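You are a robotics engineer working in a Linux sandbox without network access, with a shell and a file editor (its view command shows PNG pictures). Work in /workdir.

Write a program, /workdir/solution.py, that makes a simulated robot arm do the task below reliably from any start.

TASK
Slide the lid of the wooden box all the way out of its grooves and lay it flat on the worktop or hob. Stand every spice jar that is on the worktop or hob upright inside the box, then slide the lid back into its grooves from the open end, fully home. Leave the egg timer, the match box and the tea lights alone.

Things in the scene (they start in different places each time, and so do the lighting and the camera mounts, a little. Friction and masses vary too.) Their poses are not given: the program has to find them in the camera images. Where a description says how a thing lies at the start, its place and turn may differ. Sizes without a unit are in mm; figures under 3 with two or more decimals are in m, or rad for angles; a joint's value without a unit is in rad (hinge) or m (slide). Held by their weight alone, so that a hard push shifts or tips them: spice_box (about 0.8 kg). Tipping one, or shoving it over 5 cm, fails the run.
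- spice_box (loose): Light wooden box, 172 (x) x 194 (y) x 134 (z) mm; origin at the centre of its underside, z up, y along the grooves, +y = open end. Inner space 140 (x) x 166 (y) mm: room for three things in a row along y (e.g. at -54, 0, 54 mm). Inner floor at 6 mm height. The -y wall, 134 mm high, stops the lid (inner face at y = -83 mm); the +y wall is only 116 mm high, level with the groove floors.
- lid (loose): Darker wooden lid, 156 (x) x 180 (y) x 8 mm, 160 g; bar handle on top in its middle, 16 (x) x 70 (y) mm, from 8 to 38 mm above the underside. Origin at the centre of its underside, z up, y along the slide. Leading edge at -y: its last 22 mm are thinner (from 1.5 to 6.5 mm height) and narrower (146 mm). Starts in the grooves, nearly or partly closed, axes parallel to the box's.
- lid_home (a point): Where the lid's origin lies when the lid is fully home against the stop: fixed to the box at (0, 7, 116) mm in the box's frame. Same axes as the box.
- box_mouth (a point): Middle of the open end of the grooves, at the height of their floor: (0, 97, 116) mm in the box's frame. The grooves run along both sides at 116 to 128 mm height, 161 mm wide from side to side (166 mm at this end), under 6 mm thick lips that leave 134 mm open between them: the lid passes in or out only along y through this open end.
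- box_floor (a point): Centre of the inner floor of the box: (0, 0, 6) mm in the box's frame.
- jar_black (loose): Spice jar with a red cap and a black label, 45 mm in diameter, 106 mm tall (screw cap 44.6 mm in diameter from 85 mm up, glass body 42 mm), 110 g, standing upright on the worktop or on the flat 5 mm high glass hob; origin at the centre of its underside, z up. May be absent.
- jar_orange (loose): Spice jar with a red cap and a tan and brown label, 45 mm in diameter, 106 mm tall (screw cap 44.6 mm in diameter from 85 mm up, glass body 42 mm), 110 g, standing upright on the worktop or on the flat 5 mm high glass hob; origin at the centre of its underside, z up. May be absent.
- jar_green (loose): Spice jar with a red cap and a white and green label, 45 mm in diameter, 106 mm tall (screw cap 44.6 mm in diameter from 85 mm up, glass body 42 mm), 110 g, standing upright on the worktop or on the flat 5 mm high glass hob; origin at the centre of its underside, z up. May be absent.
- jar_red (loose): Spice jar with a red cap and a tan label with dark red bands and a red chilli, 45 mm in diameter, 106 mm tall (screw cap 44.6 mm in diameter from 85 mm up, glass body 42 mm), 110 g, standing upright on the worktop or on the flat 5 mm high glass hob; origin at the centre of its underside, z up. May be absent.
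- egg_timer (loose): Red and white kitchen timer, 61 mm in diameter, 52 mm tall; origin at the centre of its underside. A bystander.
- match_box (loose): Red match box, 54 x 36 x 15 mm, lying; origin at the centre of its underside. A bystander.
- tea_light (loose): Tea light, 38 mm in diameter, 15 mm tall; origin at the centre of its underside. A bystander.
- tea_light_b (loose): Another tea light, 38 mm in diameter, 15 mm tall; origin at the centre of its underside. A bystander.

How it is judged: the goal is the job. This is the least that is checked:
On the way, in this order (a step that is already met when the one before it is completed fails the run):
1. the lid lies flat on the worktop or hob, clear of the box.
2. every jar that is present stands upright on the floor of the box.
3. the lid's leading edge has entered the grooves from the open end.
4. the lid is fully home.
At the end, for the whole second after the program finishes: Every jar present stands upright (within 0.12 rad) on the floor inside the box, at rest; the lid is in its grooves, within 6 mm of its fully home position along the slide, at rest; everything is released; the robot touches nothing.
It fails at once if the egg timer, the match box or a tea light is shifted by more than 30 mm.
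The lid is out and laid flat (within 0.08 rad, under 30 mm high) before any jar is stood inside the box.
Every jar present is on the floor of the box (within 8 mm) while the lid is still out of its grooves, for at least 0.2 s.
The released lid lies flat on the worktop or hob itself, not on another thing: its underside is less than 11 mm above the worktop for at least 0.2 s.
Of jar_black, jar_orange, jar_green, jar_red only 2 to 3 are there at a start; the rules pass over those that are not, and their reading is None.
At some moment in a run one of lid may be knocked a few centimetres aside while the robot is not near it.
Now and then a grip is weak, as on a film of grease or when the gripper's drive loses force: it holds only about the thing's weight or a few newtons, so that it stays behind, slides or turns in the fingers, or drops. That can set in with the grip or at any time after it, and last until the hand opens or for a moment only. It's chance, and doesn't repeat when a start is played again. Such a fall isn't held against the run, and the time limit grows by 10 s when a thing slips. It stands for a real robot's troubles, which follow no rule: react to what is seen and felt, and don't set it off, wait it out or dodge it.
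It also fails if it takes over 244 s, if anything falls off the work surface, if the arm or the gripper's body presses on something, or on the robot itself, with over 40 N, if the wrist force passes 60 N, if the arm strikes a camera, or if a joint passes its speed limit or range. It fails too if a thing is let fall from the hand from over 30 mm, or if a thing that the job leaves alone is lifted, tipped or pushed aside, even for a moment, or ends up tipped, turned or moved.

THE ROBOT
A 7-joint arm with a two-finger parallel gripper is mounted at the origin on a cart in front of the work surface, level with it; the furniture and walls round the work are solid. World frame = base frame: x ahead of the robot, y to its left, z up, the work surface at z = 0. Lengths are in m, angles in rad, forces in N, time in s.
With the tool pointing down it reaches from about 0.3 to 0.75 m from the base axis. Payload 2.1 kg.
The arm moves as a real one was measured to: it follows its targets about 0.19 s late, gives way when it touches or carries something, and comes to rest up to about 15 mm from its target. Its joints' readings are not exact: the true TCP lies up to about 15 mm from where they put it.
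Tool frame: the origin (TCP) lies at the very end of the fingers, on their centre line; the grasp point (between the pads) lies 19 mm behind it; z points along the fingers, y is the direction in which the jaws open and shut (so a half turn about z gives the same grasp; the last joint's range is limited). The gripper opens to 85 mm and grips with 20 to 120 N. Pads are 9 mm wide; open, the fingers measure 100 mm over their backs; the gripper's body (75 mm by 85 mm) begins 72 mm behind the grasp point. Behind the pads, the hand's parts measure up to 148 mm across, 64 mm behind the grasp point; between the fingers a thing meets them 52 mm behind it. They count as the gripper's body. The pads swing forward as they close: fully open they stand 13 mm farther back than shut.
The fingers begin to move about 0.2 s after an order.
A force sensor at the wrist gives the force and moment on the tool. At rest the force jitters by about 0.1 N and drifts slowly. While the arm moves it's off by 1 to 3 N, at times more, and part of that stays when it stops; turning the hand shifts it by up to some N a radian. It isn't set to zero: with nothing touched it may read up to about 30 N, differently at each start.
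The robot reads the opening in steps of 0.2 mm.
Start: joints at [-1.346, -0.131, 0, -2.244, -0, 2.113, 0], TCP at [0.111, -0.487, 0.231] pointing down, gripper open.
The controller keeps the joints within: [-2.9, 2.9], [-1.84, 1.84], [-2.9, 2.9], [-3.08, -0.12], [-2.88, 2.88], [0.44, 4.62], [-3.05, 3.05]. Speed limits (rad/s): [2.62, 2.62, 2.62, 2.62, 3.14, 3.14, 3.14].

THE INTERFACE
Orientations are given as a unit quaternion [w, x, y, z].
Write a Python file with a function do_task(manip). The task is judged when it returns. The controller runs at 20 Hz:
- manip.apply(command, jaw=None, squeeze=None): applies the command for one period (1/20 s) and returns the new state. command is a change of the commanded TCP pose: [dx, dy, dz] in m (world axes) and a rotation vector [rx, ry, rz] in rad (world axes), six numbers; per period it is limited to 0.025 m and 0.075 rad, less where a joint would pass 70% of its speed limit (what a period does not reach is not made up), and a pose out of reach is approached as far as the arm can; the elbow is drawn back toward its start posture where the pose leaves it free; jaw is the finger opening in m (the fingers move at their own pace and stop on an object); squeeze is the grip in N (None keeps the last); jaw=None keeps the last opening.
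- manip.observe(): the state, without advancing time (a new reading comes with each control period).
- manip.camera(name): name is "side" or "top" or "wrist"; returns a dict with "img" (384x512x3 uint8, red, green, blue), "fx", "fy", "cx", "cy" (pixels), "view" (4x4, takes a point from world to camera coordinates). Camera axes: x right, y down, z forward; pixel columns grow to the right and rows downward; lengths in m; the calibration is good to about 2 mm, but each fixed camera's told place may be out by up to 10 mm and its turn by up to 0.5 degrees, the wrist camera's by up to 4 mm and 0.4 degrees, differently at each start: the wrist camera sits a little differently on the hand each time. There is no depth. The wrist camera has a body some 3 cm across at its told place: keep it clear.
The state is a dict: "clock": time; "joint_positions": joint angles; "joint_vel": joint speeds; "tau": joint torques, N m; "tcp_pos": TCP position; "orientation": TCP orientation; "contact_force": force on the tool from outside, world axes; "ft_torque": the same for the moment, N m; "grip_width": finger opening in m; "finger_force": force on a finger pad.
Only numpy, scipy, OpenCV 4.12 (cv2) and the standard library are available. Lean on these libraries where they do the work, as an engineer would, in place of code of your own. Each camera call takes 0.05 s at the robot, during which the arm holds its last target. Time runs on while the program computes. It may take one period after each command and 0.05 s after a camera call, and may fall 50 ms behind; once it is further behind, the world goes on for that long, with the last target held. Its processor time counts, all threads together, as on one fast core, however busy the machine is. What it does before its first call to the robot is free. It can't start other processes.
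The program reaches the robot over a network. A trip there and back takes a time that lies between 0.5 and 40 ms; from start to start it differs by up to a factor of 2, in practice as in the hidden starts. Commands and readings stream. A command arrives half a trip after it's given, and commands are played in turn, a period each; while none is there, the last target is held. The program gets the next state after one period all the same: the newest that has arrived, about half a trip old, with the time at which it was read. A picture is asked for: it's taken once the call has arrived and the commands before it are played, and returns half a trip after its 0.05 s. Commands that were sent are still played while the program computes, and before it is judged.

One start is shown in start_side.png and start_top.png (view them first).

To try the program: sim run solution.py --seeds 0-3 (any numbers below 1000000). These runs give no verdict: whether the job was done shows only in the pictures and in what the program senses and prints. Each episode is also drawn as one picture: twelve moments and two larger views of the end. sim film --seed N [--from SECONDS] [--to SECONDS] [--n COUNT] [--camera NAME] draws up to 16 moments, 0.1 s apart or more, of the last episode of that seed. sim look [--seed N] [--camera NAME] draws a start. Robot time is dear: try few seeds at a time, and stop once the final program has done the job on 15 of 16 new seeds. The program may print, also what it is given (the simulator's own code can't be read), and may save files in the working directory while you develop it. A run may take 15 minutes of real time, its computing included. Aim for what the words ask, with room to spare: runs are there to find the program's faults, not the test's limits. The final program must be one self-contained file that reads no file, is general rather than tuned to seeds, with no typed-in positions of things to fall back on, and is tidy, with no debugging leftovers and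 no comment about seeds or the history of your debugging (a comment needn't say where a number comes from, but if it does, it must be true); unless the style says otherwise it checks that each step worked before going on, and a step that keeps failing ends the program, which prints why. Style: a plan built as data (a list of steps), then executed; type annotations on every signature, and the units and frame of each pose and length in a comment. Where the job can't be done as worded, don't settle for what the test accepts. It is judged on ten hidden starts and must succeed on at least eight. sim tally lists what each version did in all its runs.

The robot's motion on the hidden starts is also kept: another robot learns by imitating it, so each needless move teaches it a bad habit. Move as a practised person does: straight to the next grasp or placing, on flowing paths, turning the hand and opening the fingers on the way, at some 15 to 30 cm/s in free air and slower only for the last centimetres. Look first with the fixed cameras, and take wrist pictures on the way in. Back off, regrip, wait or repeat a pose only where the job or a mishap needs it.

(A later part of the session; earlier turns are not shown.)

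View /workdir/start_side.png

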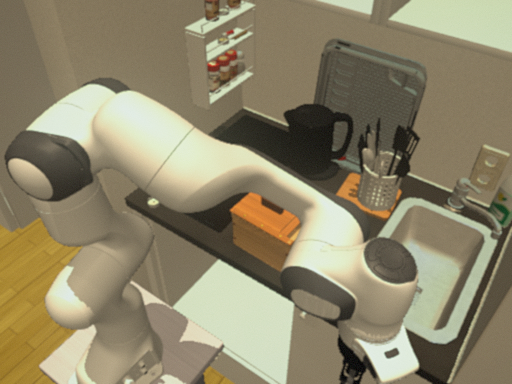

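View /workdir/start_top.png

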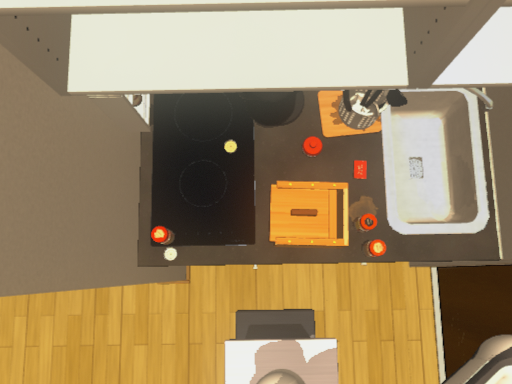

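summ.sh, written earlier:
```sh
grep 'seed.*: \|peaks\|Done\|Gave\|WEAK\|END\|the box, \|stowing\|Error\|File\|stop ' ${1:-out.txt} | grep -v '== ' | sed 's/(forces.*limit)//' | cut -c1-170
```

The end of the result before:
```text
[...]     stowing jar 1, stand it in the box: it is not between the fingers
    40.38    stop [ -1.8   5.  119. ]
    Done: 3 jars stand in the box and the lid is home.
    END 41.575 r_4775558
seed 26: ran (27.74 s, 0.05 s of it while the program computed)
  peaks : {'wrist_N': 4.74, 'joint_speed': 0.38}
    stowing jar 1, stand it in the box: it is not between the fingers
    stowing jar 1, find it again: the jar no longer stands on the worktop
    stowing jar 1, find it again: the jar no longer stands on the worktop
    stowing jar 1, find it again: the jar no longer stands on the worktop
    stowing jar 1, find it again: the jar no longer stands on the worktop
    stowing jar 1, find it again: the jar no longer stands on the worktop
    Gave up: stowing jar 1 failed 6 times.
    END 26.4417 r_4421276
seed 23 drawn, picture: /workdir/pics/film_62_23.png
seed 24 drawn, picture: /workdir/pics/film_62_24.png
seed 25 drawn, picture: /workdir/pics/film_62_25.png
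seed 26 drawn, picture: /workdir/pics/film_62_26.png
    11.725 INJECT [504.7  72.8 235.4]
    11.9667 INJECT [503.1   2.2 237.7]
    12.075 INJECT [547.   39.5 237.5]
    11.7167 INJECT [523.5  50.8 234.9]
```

```bash
cd /workdir; cat part1.py
```

```bash
cd /workdir; cat part2.py
```

```bash
cd /workdir; cat part3.py
```

```bash
cd /workdir; cat dev.py inj.py summ.sh viz.py; cat out.txt | cut -c1-220 | head -300
```

```text
"""Open the sliding-lid box, stand the spice jars in it and close it again.

Units are m, rad, N and s. A pose is a 4x4 matrix; `a_in_b` takes points from frame a to
frame b. "World" is the base frame as the arm's joint readings give it: whatever the wrist
camera measures is expressed in it, so the readings' errors cancel near the hand.
"""
from __future__ import annotations

from collections import Counter, deque
from dataclasses import dataclass
from functools import partial
from itertools import accumulate, product
from typing import Any, Callable, Sequence

import cv2
import numpy as np
from scipy.ndimage import maximum_filter1d
from scipy.spatial.transform import Rotation
from scipy.stats import qmc

cv2.setNumThreads(1)
Array = np.ndarray

# Fixed furniture, world frame, m: (x from, x to, y from, y to).
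WORKTOP = (0.37, 0.76, -0.33, 0.41)  # the part within reach, left of the sink
HOB = (0.425, 0.76, 0.07, 0.375)
HOB_TOP = 0.005                      # m, world z
WALL_Y = 0.415                       # m, world y of the wall left of the hob

# The box, in its own frame, m.
BOX_HALF_X, BOX_HALF_Y, BOX_TOP, BOX_FLOOR = 0.086, 0.097, 0.134, 0.006
LIP_X, INNER_Y, GROOVE_Z = 0.067, 0.083, 0.116
PIN_CENTRES = np.array(list(product((-0.078, 0.078), (-0.06, 0.0, 0.06), [BOX_TOP])))  # brass pins on the lips
PIN_RADIUS = 0.003
HOME_Y = 0.007                       # y of the lid's origin when it is home
SLOTS = {1: [(0.0, 0.0)], 2: [(0.0, 0.036), (0.0, -0.036)],
         3: [(0.01, 0.05), (-0.01, 0.0), (0.01, -0.05)]}  # jar places (x, y)

# The lid, in its own frame, m.
LID_HALF_X, LID_HALF_Y, LID_TOP = 0.078, 0.090, 0.008
TONGUE_HALF_X, TONGUE_ROOT_Y, TONGUE_TOP = 0.073, -0.068, 0.0065
HANDLE_WIDTH, HANDLE_TOP = 0.016, 0.038

# A jar, in its own frame, m.
JAR_HEIGHT, CAP_BOTTOM, CAP_RADIUS = 0.106, 0.085, 0.0221

# The pads of the fully open gripper, tool frame, m.
PAD_HALF_X, PAD_INNER_Y, PAD_OUTER_Y, PAD_TIP_Z, PAD_ROOT_Z = 0.0045, 0.0427, 0.0445, -0.0175, -0.0585


class Mishap(Exception):
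    """A step's check failed."""


# ---------------------------------------------------------------- geometry

def make_pose(position: Sequence[float] = (0, 0, 0), rotvec: Sequence[float] = (0, 0, 0)) -> Array:
    """Pose from a position (m) and a rotation vector (rad), both in the parent frame."""
    pose = np.eye(4)
    pose[:3, :3] = Rotation.from_rotvec(rotvec).as_matrix()
    pose[:3, 3] = position
    return pose


def transform(pose: Array, points: Any) -> Array:
    """Points (m) in the pose's own frame, expressed in its parent frame."""
    return np.asarray(points, float) @ pose[:3, :3].T + pose[:3, 3]


def relative(frame: Array, pose: Array) -> Array:
    """`pose` expressed in `frame`; both are given in the same parent frame."""
    return np.linalg.solve(frame, pose)


def yaw_of(pose: Array) -> float:
    """Heading (rad) of the pose's x axis about the parent's z."""
    return float(np.arctan2(pose[1, 0], pose[0, 0]))


def tilt_of(pose: Array) -> float:
    """Angle (rad) between the pose's z axis and the parent's."""
    return float(np.arccos(np.clip(pose[2, 2], -1, 1)))


# ---------------------------------------------------------------- pictures

# Weights on (red, green, blue) that make a thing brighter than what surrounds it.
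WOOD, RED, BRASS = (1.0, 0.0, -1.0), (1.0, -1.0, 0.0), (-1.4, 2.0, 0.0)
LIGHT, DARK = (0.5, 0.5, 0.0), (-0.5, -0.5, 0.0)


@dataclass
class View:
    """A picture, with its camera."""
    image: Array                     # RGB
    intrinsics: Array                # 3x3, pixels
    world_in_camera: Array           # pose, m
    hidden: Array | None = None      # mask of the pixels that the hand covers

    @property
    def eye(self) -> Array:
        """The camera's position, world frame, m."""
        return np.linalg.inv(self.world_in_camera)[:3, 3]

    def project(self, points: Any) -> Array:
        """Pixels of world points (m)."""
        rays = transform(self.world_in_camera, points) @ self.intrinsics.T
        return rays[..., :2] / np.maximum(rays[..., 2:], 1e-3)

    def colours(self, points: Array) -> Array:
        """RGB at the pixels of world points (m)."""
        return cv2.remap(self.image, self.project(points)[None].astype(np.float32), None, cv2.INTER_LINEAR)[0]

    def on_plane(self, pixels: Any, height: float) -> Array:
        """World points (m) where the pixels' rays meet the level plane z = height (m)."""
        pixels = np.asarray(pixels, float)
        rays = np.concatenate([pixels, np.ones_like(pixels[..., :1])], -1)
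        rays = rays @ np.linalg.inv(self.intrinsics).T @ self.world_in_camera[:3, :3]
        return self.eye + rays * (height - self.eye[2]) / rays[..., 2:]

    def shows(self, pixels: Array) -> Array:
        """Which pixels are inside the picture and not covered by the hand."""
        rows, columns = self.image.shape[:2]
        inside = ((pixels >= 3) & (pixels < (columns - 4, rows - 4))).all(axis=1)
        if self.hidden is not None:
            u, v = pixels[inside].astype(int).T
            inside[inside] = self.hidden[v, u] == 0
        return inside

    def cover(self, points: Array) -> None:
        """Mark the convex hull of world points (m) as hidden."""
        if self.hidden is None:
            self.hidden = np.zeros(self.image.shape[:2], np.uint8)
        cv2.fillConvexPoly(self.hidden, cv2.convexHull(self.project(points).astype(np.int32)), 1)


def to_view(shot: dict[str, Any]) -> View:
    intrinsics = np.array([[shot["fx"], 0, shot["cx"]], [0, shot["fy"], shot["cy"]], [0, 0, 1]])
    return View(np.asarray(shot["img"]), intrinsics, np.asarray(shot["view"], float))


# ---------------------------------------------------------------- edge models
# A model is an array of edge samples, one per row: point (m), unit tangent, both in the
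# thing's frame, and colour weights. Seen from the camera, the thing is left of the tangent.
# It depends on `eye`, the camera's position in the thing's frame (m).

Model = Callable[[Array], Array]


def line(start: Sequence[float], end: Sequence[float], colour: Sequence[float],
         spacing: float = 0.005) -> Array:
    """Samples along a straight edge, `spacing` (m) apart and clear of its corners."""
    span = np.subtract(end, start)
    length = np.linalg.norm(span)
    count = max(int(length / spacing), 1)
    points = start + np.outer((np.arange(count) + 0.5) / count, span)
    return np.hstack([points, np.tile([*span / length, *colour], (count, 1))])


def arc(centre: Sequence[float], radius: float, angles: Array, colour: Sequence[float]) -> Array:
    """Samples on a level circle (m) at the given angles (rad)."""
    cos, sin, zero = np.cos(angles), np.sin(angles), np.zeros(len(angles))
    return np.hstack([centre + radius * np.c_[cos, sin, zero], np.c_[-sin, cos, zero],
                      np.tile(colour, (len(angles), 1))])


def side(start: Sequence[float], end: Sequence[float], bottom: float, top: float, eye: Array,
         spacing: float = 0.005) -> Array:
    """The outline that an upright wooden face shows: its foot if it faces the camera, else its top."""
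    (ax, ay), (bx, by) = start, end
    facing = (by - ay) * (eye[0] - ax) - (bx - ax) * (eye[1] - ay) > 0
    z = bottom if facing else top
    return line((ax, ay, z), (bx, by, z), WOOD, spacing)


PINS = np.vstack([arc(centre, PIN_RADIUS, np.arange(10) * np.pi / 5, BRASS) for centre in PIN_CENTRES])


def box_model(eye: Array) -> Array:
    """The parts of the box that show whether or not the lid is in."""
    x, y = BOX_HALF_X, BOX_HALF_Y
    return np.vstack([side((x, -y), (x, y), 0, BOX_TOP, eye),
                      side((-x, y), (-x, -y), 0, BOX_TOP, eye),
                      side((-x, -y), (x, -y), 0, BOX_TOP, eye),
                      line((LIP_X, -INNER_Y, BOX_TOP), (-LIP_X, -INNER_Y, BOX_TOP), LIGHT, 0.008),
                      PINS])


def open_box_model(eye: Array) -> Array:
    """The box without its lid."""
    x, y = LIP_X, INNER_Y
    return np.vstack([box_model(eye),
                      line((x, y, BOX_TOP), (x, -y, BOX_TOP), LIGHT, 0.008),
                      line((-x, -y, BOX_TOP), (-x, y, BOX_TOP), LIGHT, 0.008),
                      side((x, BOX_HALF_Y), (-x, BOX_HALF_Y), 0, GROOVE_Z, eye)])


def lid_model(eye: Array) -> Array:
    """The lid's outline."""
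    x, y, tx, ty = LID_HALF_X, LID_HALF_Y, TONGUE_HALF_X, TONGUE_ROOT_Y
    body = [((x, ty), (x, y)), ((x, y), (-x, y)), ((-x, y), (-x, ty))]
    tongue = [((-tx, ty), (-tx, -y)), ((-tx, -y), (tx, -y)), ((tx, -y), (tx, ty))]
    return np.vstack([side(*edge, 0, LID_TOP, eye, 0.004) for edge in body]
                     + [side(*edge, LID_TOP - TONGUE_TOP, TONGUE_TOP, eye, 0.004) for edge in tongue])


def cap_model(eye: Array) -> Array:
    """The outline of a jar's cap: the far half of its top and the near half of its lower rim."""
    angles = np.arange(40) * np.pi / 20
    near = np.cos(angles) * eye[0] + np.sin(angles) * eye[1] > CAP_RADIUS
    return np.vstack([arc((0, 0, JAR_HEIGHT), CAP_RADIUS, angles[~near], RED),
                      arc((0, 0, CAP_BOTTOM), CAP_RADIUS, angles[near], RED)])


def pads_model(eye: Array) -> Array:
    """The outlines of the two open pads, which the wrist camera sees from between them."""
    x, tip, root = PAD_HALF_X, PAD_TIP_Z, PAD_ROOT_Z
    edges = []
    for sign in (1, -1):
        inner, outer = sign * PAD_INNER_Y, sign * PAD_OUTER_Y
        corners = [(-x, outer, tip), (-x, outer, root), (x, outer, root),
                   (x, inner, root), (x, inner, tip), (-x, inner, tip)][::sign]
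        edges += [line(a, b, DARK, 0.0015) for a, b in zip(corners, corners[1:] + corners[:1])]
    return np.vstack(edges)


# ---------------------------------------------------------------- pose fitting

TRIALS = qmc.Sobol(6, seed=0).random(2048) * 4 - 2  # trial shifts, in standard deviations
FIXED = 1e-4                                        # standard deviation of what is known
EDGE_NOISE = 1.5                                    # pixels


@dataclass
class Fit:
    pose: Array      # the thing in the world, m
    samples: Array   # the model's samples that the picture shows
    agree: Array     # which of them lie on an edge

    @property
    def count(self) -> int:
        return int(self.agree.sum())

    @property
    def support(self) -> float:
        return self.count / max(len(self.agree), 1)

    @property
    def good(self) -> bool:
        return self.support > 0.5 and self.count >= 12


def edge_profiles(view: View, pixels: Array, normals: Array, colours: Array, reach: int) -> Array:
    """How steeply each sample's colour falls off outward, at -reach..reach pixels along its normal."""
    spots = (pixels[:, None] + np.arange(-reach - 1, reach + 2)[:, None] * normals[:, None]).astype(np.float32)
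    rgb = cv2.remap(view.image, spots, None, cv2.INTER_LINEAR, borderMode=cv2.BORDER_REPLICATE)
    value = np.einsum("ijk,ik->ij", rgb, colours)
    return value[:, :-2] - value[:, 2:]


def fit_pose(view: View, model: Model, guess: Array, sigma: Sequence[float]) -> Fit:
    """Move a thing from `guess` (world pose) until its model lies on the picture's edges.

    sigma: how far the guess may be out along (m) and about (rad) the thing's own axes.
    A vote among trial shifts finds the edges, then robust least squares refines the pose.
    """
    sigma = np.asarray(sigma, float)
    shift, pose, pivot = np.zeros(6), guess, None
    for spread in (1.0, 0.3, 0.0, 0.0):
        samples = model(transform(np.linalg.inv(pose), view.eye))
        samples = samples[view.shows(view.project(transform(pose, samples[:, :3])))]
        if len(samples) < 12:
            return Fit(guess, samples, np.zeros(len(samples), bool))
        points, tangents, colours = np.split(samples, 3, axis=1)
        pivot = points.mean(axis=0) if pivot is None else pivot
        pixels = view.project(transform(pose, points))
        nudged = np.stack([view.project(transform(pose, points + 1e-5 * axis)) for axis in np.eye(3)], 1)
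        slopes = (nudged - pixels[:, None]) / 1e-5
        along = np.einsum("ij,ijk->ik", tangents, slopes)
        normals = np.c_[-along[:, 1], along[:, 0]] / np.linalg.norm(along, axis=1, keepdims=True)
        outward = np.einsum("ijk,ik->ij", slopes, normals)
        jacobian = np.hstack([outward, np.cross(points - pivot, outward)]) * sigma
        rows = np.arange(len(points))
        if spread:
            moves = (spread * TRIALS @ jacobian.T).round().astype(int)
            reach = int(np.abs(moves).max()) + 1
            votes = np.clip(edge_profiles(view, pixels, normals, colours, reach), 0, 50)
            votes = sum(maximum_filter1d(votes, 1 + 2 * (reach // part), axis=1) for part in (8, 16, 40))
            shift = shift + spread * TRIALS[votes[rows, moves + reach].sum(axis=1).argmax()]
        else:
            reach = 5
            profiles = edge_profiles(view, pixels, normals, colours, reach)
            closeness = np.exp(-0.5 * (np.arange(1 - reach, reach) / 4.0) ** 2)
            peak = (profiles[:, 1:-1] * closeness).argmax(axis=1) + 1
            before, at, after = (np.maximum(profiles[rows, peak + k], 0) for k in (-1, 0, 1))
            offsets = peak - reach + (after - before) / (before + at + after + 1e-6)
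            found, step = at > 8, np.zeros(6)
            for scale in (4.0, 2.0, 1.0, 1.0, 0.7):
                weights = found / (1 + ((offsets - jacobian @ step) / scale) ** 2) / EDGE_NOISE ** 2
                step = np.linalg.solve(jacobian.T * weights @ jacobian + np.eye(6),
                                       jacobian.T @ (weights * offsets) - shift)
            shift = shift + step
            agree = found & (np.abs(offsets - jacobian @ step) < 1.2)
        move = shift * sigma
        pose = guess @ make_pose(pivot + move[:3], move[3:]) @ make_pose(-pivot)
    return Fit(pose, samples, agree)


def fit_box(view: View, model: Model, guess: Array, sigma: Sequence[float]) -> Fit | None:
    """`fit_pose` for the box in a wrist picture. Its edges look alike along y, so the pins must match."""
    def pins_match(fit: Fit) -> bool:
        pins = fit.agree[(fit.samples[:, 6:] == BRASS).all(axis=1)]
        return fit.support > 0.35 and pins.sum() >= max(6, 0.3 * len(pins))

    def yellowness(points: Array) -> Array:
        red, green, _ = view.colours(transform(fit.pose, points.reshape(-1, 3))).T + 1.0
        return (green / red).reshape(points.shape[:2])

    fit = fit_pose(view, model, guess, sigma)
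    if not pins_match(fit):
        shifts = np.outer(relative(fit.pose, guess)[1, 3] + sigma[1] * np.linspace(-2.5, 2.5, 61), (0, 1, 0))
        spots, step = PIN_CENTRES + shifts[:, None], (0, 2 * PIN_RADIUS, 0)
        contrast = yellowness(spots) - np.maximum(yellowness(spots + step), yellowness(spots - step))
        best = shifts[np.clip(contrast, 0, 0.15).sum(axis=1).argmax()]
        fit = fit_pose(view, model, fit.pose @ make_pose(best), (0.002, 0.001, *sigma[2:]))
    DBG('box', view, model, fit, guess)
    return fit if pins_match(fit) else None


def lid_goes_on(view: View, lid: Array) -> bool:
    """Whether wood shows ahead of the leading edge of a lid with that world pose (m).

    It does when the fit has taken the line at the tongue's root for that edge.
    """
    edge = np.linspace((-0.05, -LID_HALF_Y, TONGUE_TOP), (0.05, -LID_HALF_Y, TONGUE_TOP), 20)
    ahead, behind = (transform(lid, edge + (0, y, 0)) for y in (-0.003, 0.003))
    excess = (view.colours(ahead) - 0.6 * view.colours(behind)) @ WOOD
    return bool(np.sum(view.shows(view.project(ahead)) & (excess > 0)) > 10)


# ---------------------------------------------------------------- finding things without a guess

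def wood_mask(image: Array) -> Array:
    hsv = cv2.cvtColor(image, cv2.COLOR_RGB2HSV)
    return cv2.morphologyEx(cv2.inRange(hsv, (9, 135, 50), (26, 255, 255)), cv2.MORPH_OPEN, np.ones((3, 3)))


def red_mask(image: Array) -> Array:
    hsv = cv2.cvtColor(image, cv2.COLOR_RGB2HSV)
    return cv2.inRange(hsv, (0, 125, 60), (9, 255, 255)) | cv2.inRange(hsv, (170, 125, 60), (180, 255, 255))


def blobs(view: View, mask: Array, height: float) -> list[Array]:
    """Outlines (world x, y in m, at z = height) of the mask's patches over the worktop."""
    x0, x1, y0, y1 = WORKTOP
    corners = [(x, y, z) for x in (x0, x1) for y in (y0, y1) for z in (0, BOX_TOP)]
    area = np.zeros_like(mask)
    cv2.fillConvexPoly(area, cv2.convexHull(view.project(corners).astype(np.int32)), 255)
    if view.hidden is not None:
        area[view.hidden > 0] = 0
    contours, _ = cv2.findContours(mask & area, cv2.RETR_EXTERNAL, cv2.CHAIN_APPROX_NONE)
    return [view.on_plane(c[:, 0], height)[:, :2].astype(np.float32) for c in contours if len(c) > 12]


def find_box(view: View) -> tuple[Array, float]:
    """The box's world pose, and y (m, box frame) of the lid's origin in its grooves."""
    outline = max(blobs(view, wood_mask(view.image), BOX_TOP), key=cv2.contourArea)
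    corners = cv2.boxPoints(cv2.minAreaRect(outline)).astype(float)
    centre, fits = corners.mean(axis=0), []
    for end in (corners + np.roll(corners, 1, axis=0)) / 2:  # each side might be the closed end
        half = np.linalg.norm(centre - end)
        along = (centre - end) / half
        guess = make_pose((*(end + BOX_HALF_Y * along), 0), (0, 0, np.arctan2(-along[0], along[1])))
        fits.append(fit_pose(view, box_model, guess, (0.006, 0.004, FIXED, FIXED, FIXED, 0.03)))
    best = max(fits, key=lambda fit: fit.count)
    if not best.good:
        raise Mishap("the top camera does not show the box")
    far_end = transform(np.linalg.inv(best.pose), np.c_[outline, np.zeros(len(outline))])[:, 1].max()
    return best.pose, float(far_end - LID_HALF_Y)


def find_jars(view: View) -> list[Array]:
    """World positions (m) of the standing jars: red discs of a cap's size with a label in the middle."""
    x0, x1, y0, y1 = WORKTOP
    scale = view.intrinsics[0, 0] / np.linalg.norm(view.eye - ((x0 + x1) / 2, 0, JAR_HEIGHT))  # pixels per m
    radii = np.hypot(*np.mgrid[-14:15, -14:15]) / scale
    bands = [((0.0, 0.009), -1.0), ((0.015, 0.021), 1.0), ((0.028, 0.034), -0.7)]  # label, rim, surroundings
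    rings = [((radii >= low) & (radii < high), weight) for (low, high), weight in bands]
    score = cv2.filter2D(red_mask(view.image) / 255, -1, sum(weight * ring / ring.sum() for ring, weight in rings))
    peaks = np.argwhere((score > 0.5) & (score == cv2.dilate(score, np.ones((9, 9)))))
    jars: list[Array] = []
    for x, y, _ in view.on_plane(peaks[:, ::-1], JAR_HEIGHT):
        if x0 < x < x1 and y0 < y < y1 and all(np.hypot(x - jar[0], y - jar[1]) > 0.03 for jar in jars):
            guess = make_pose((x, y, HOB_TOP if x > HOB[0] and y > HOB[2] else 0.0))
            fit = fit_pose(view, cap_model, guess, (0.002, 0.002, FIXED, FIXED, FIXED, FIXED))
            if fit.good:
                jars.append(fit.pose[:3, 3])
    return jars


def find_clutter(view: View) -> Array:
    """World x, y (m) of points on the low things that lie on the hob or are red."""
    x0, x1, y0, y1 = HOB
    hob = np.zeros(view.image.shape[:2], np.uint8)
    corners = [(x, y, HOB_TOP) for x in (x0 - 0.04, x1) for y in (y0, y1)]
    cv2.fillConvexPoly(hob, cv2.convexHull(view.project(corners).astype(np.int32)), 255)
    bright = view.image[..., 1] > np.median(view.image[..., 1][hob > 0]) + 70
    mask = cv2.morphologyEx(hob * bright, cv2.MORPH_OPEN, np.ones((3, 3))) & ~cv2.dilate(wood_mask(view.image), np.ones((5, 5)))
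    return np.vstack(blobs(view, mask | red_mask(view.image), 0.015))
```

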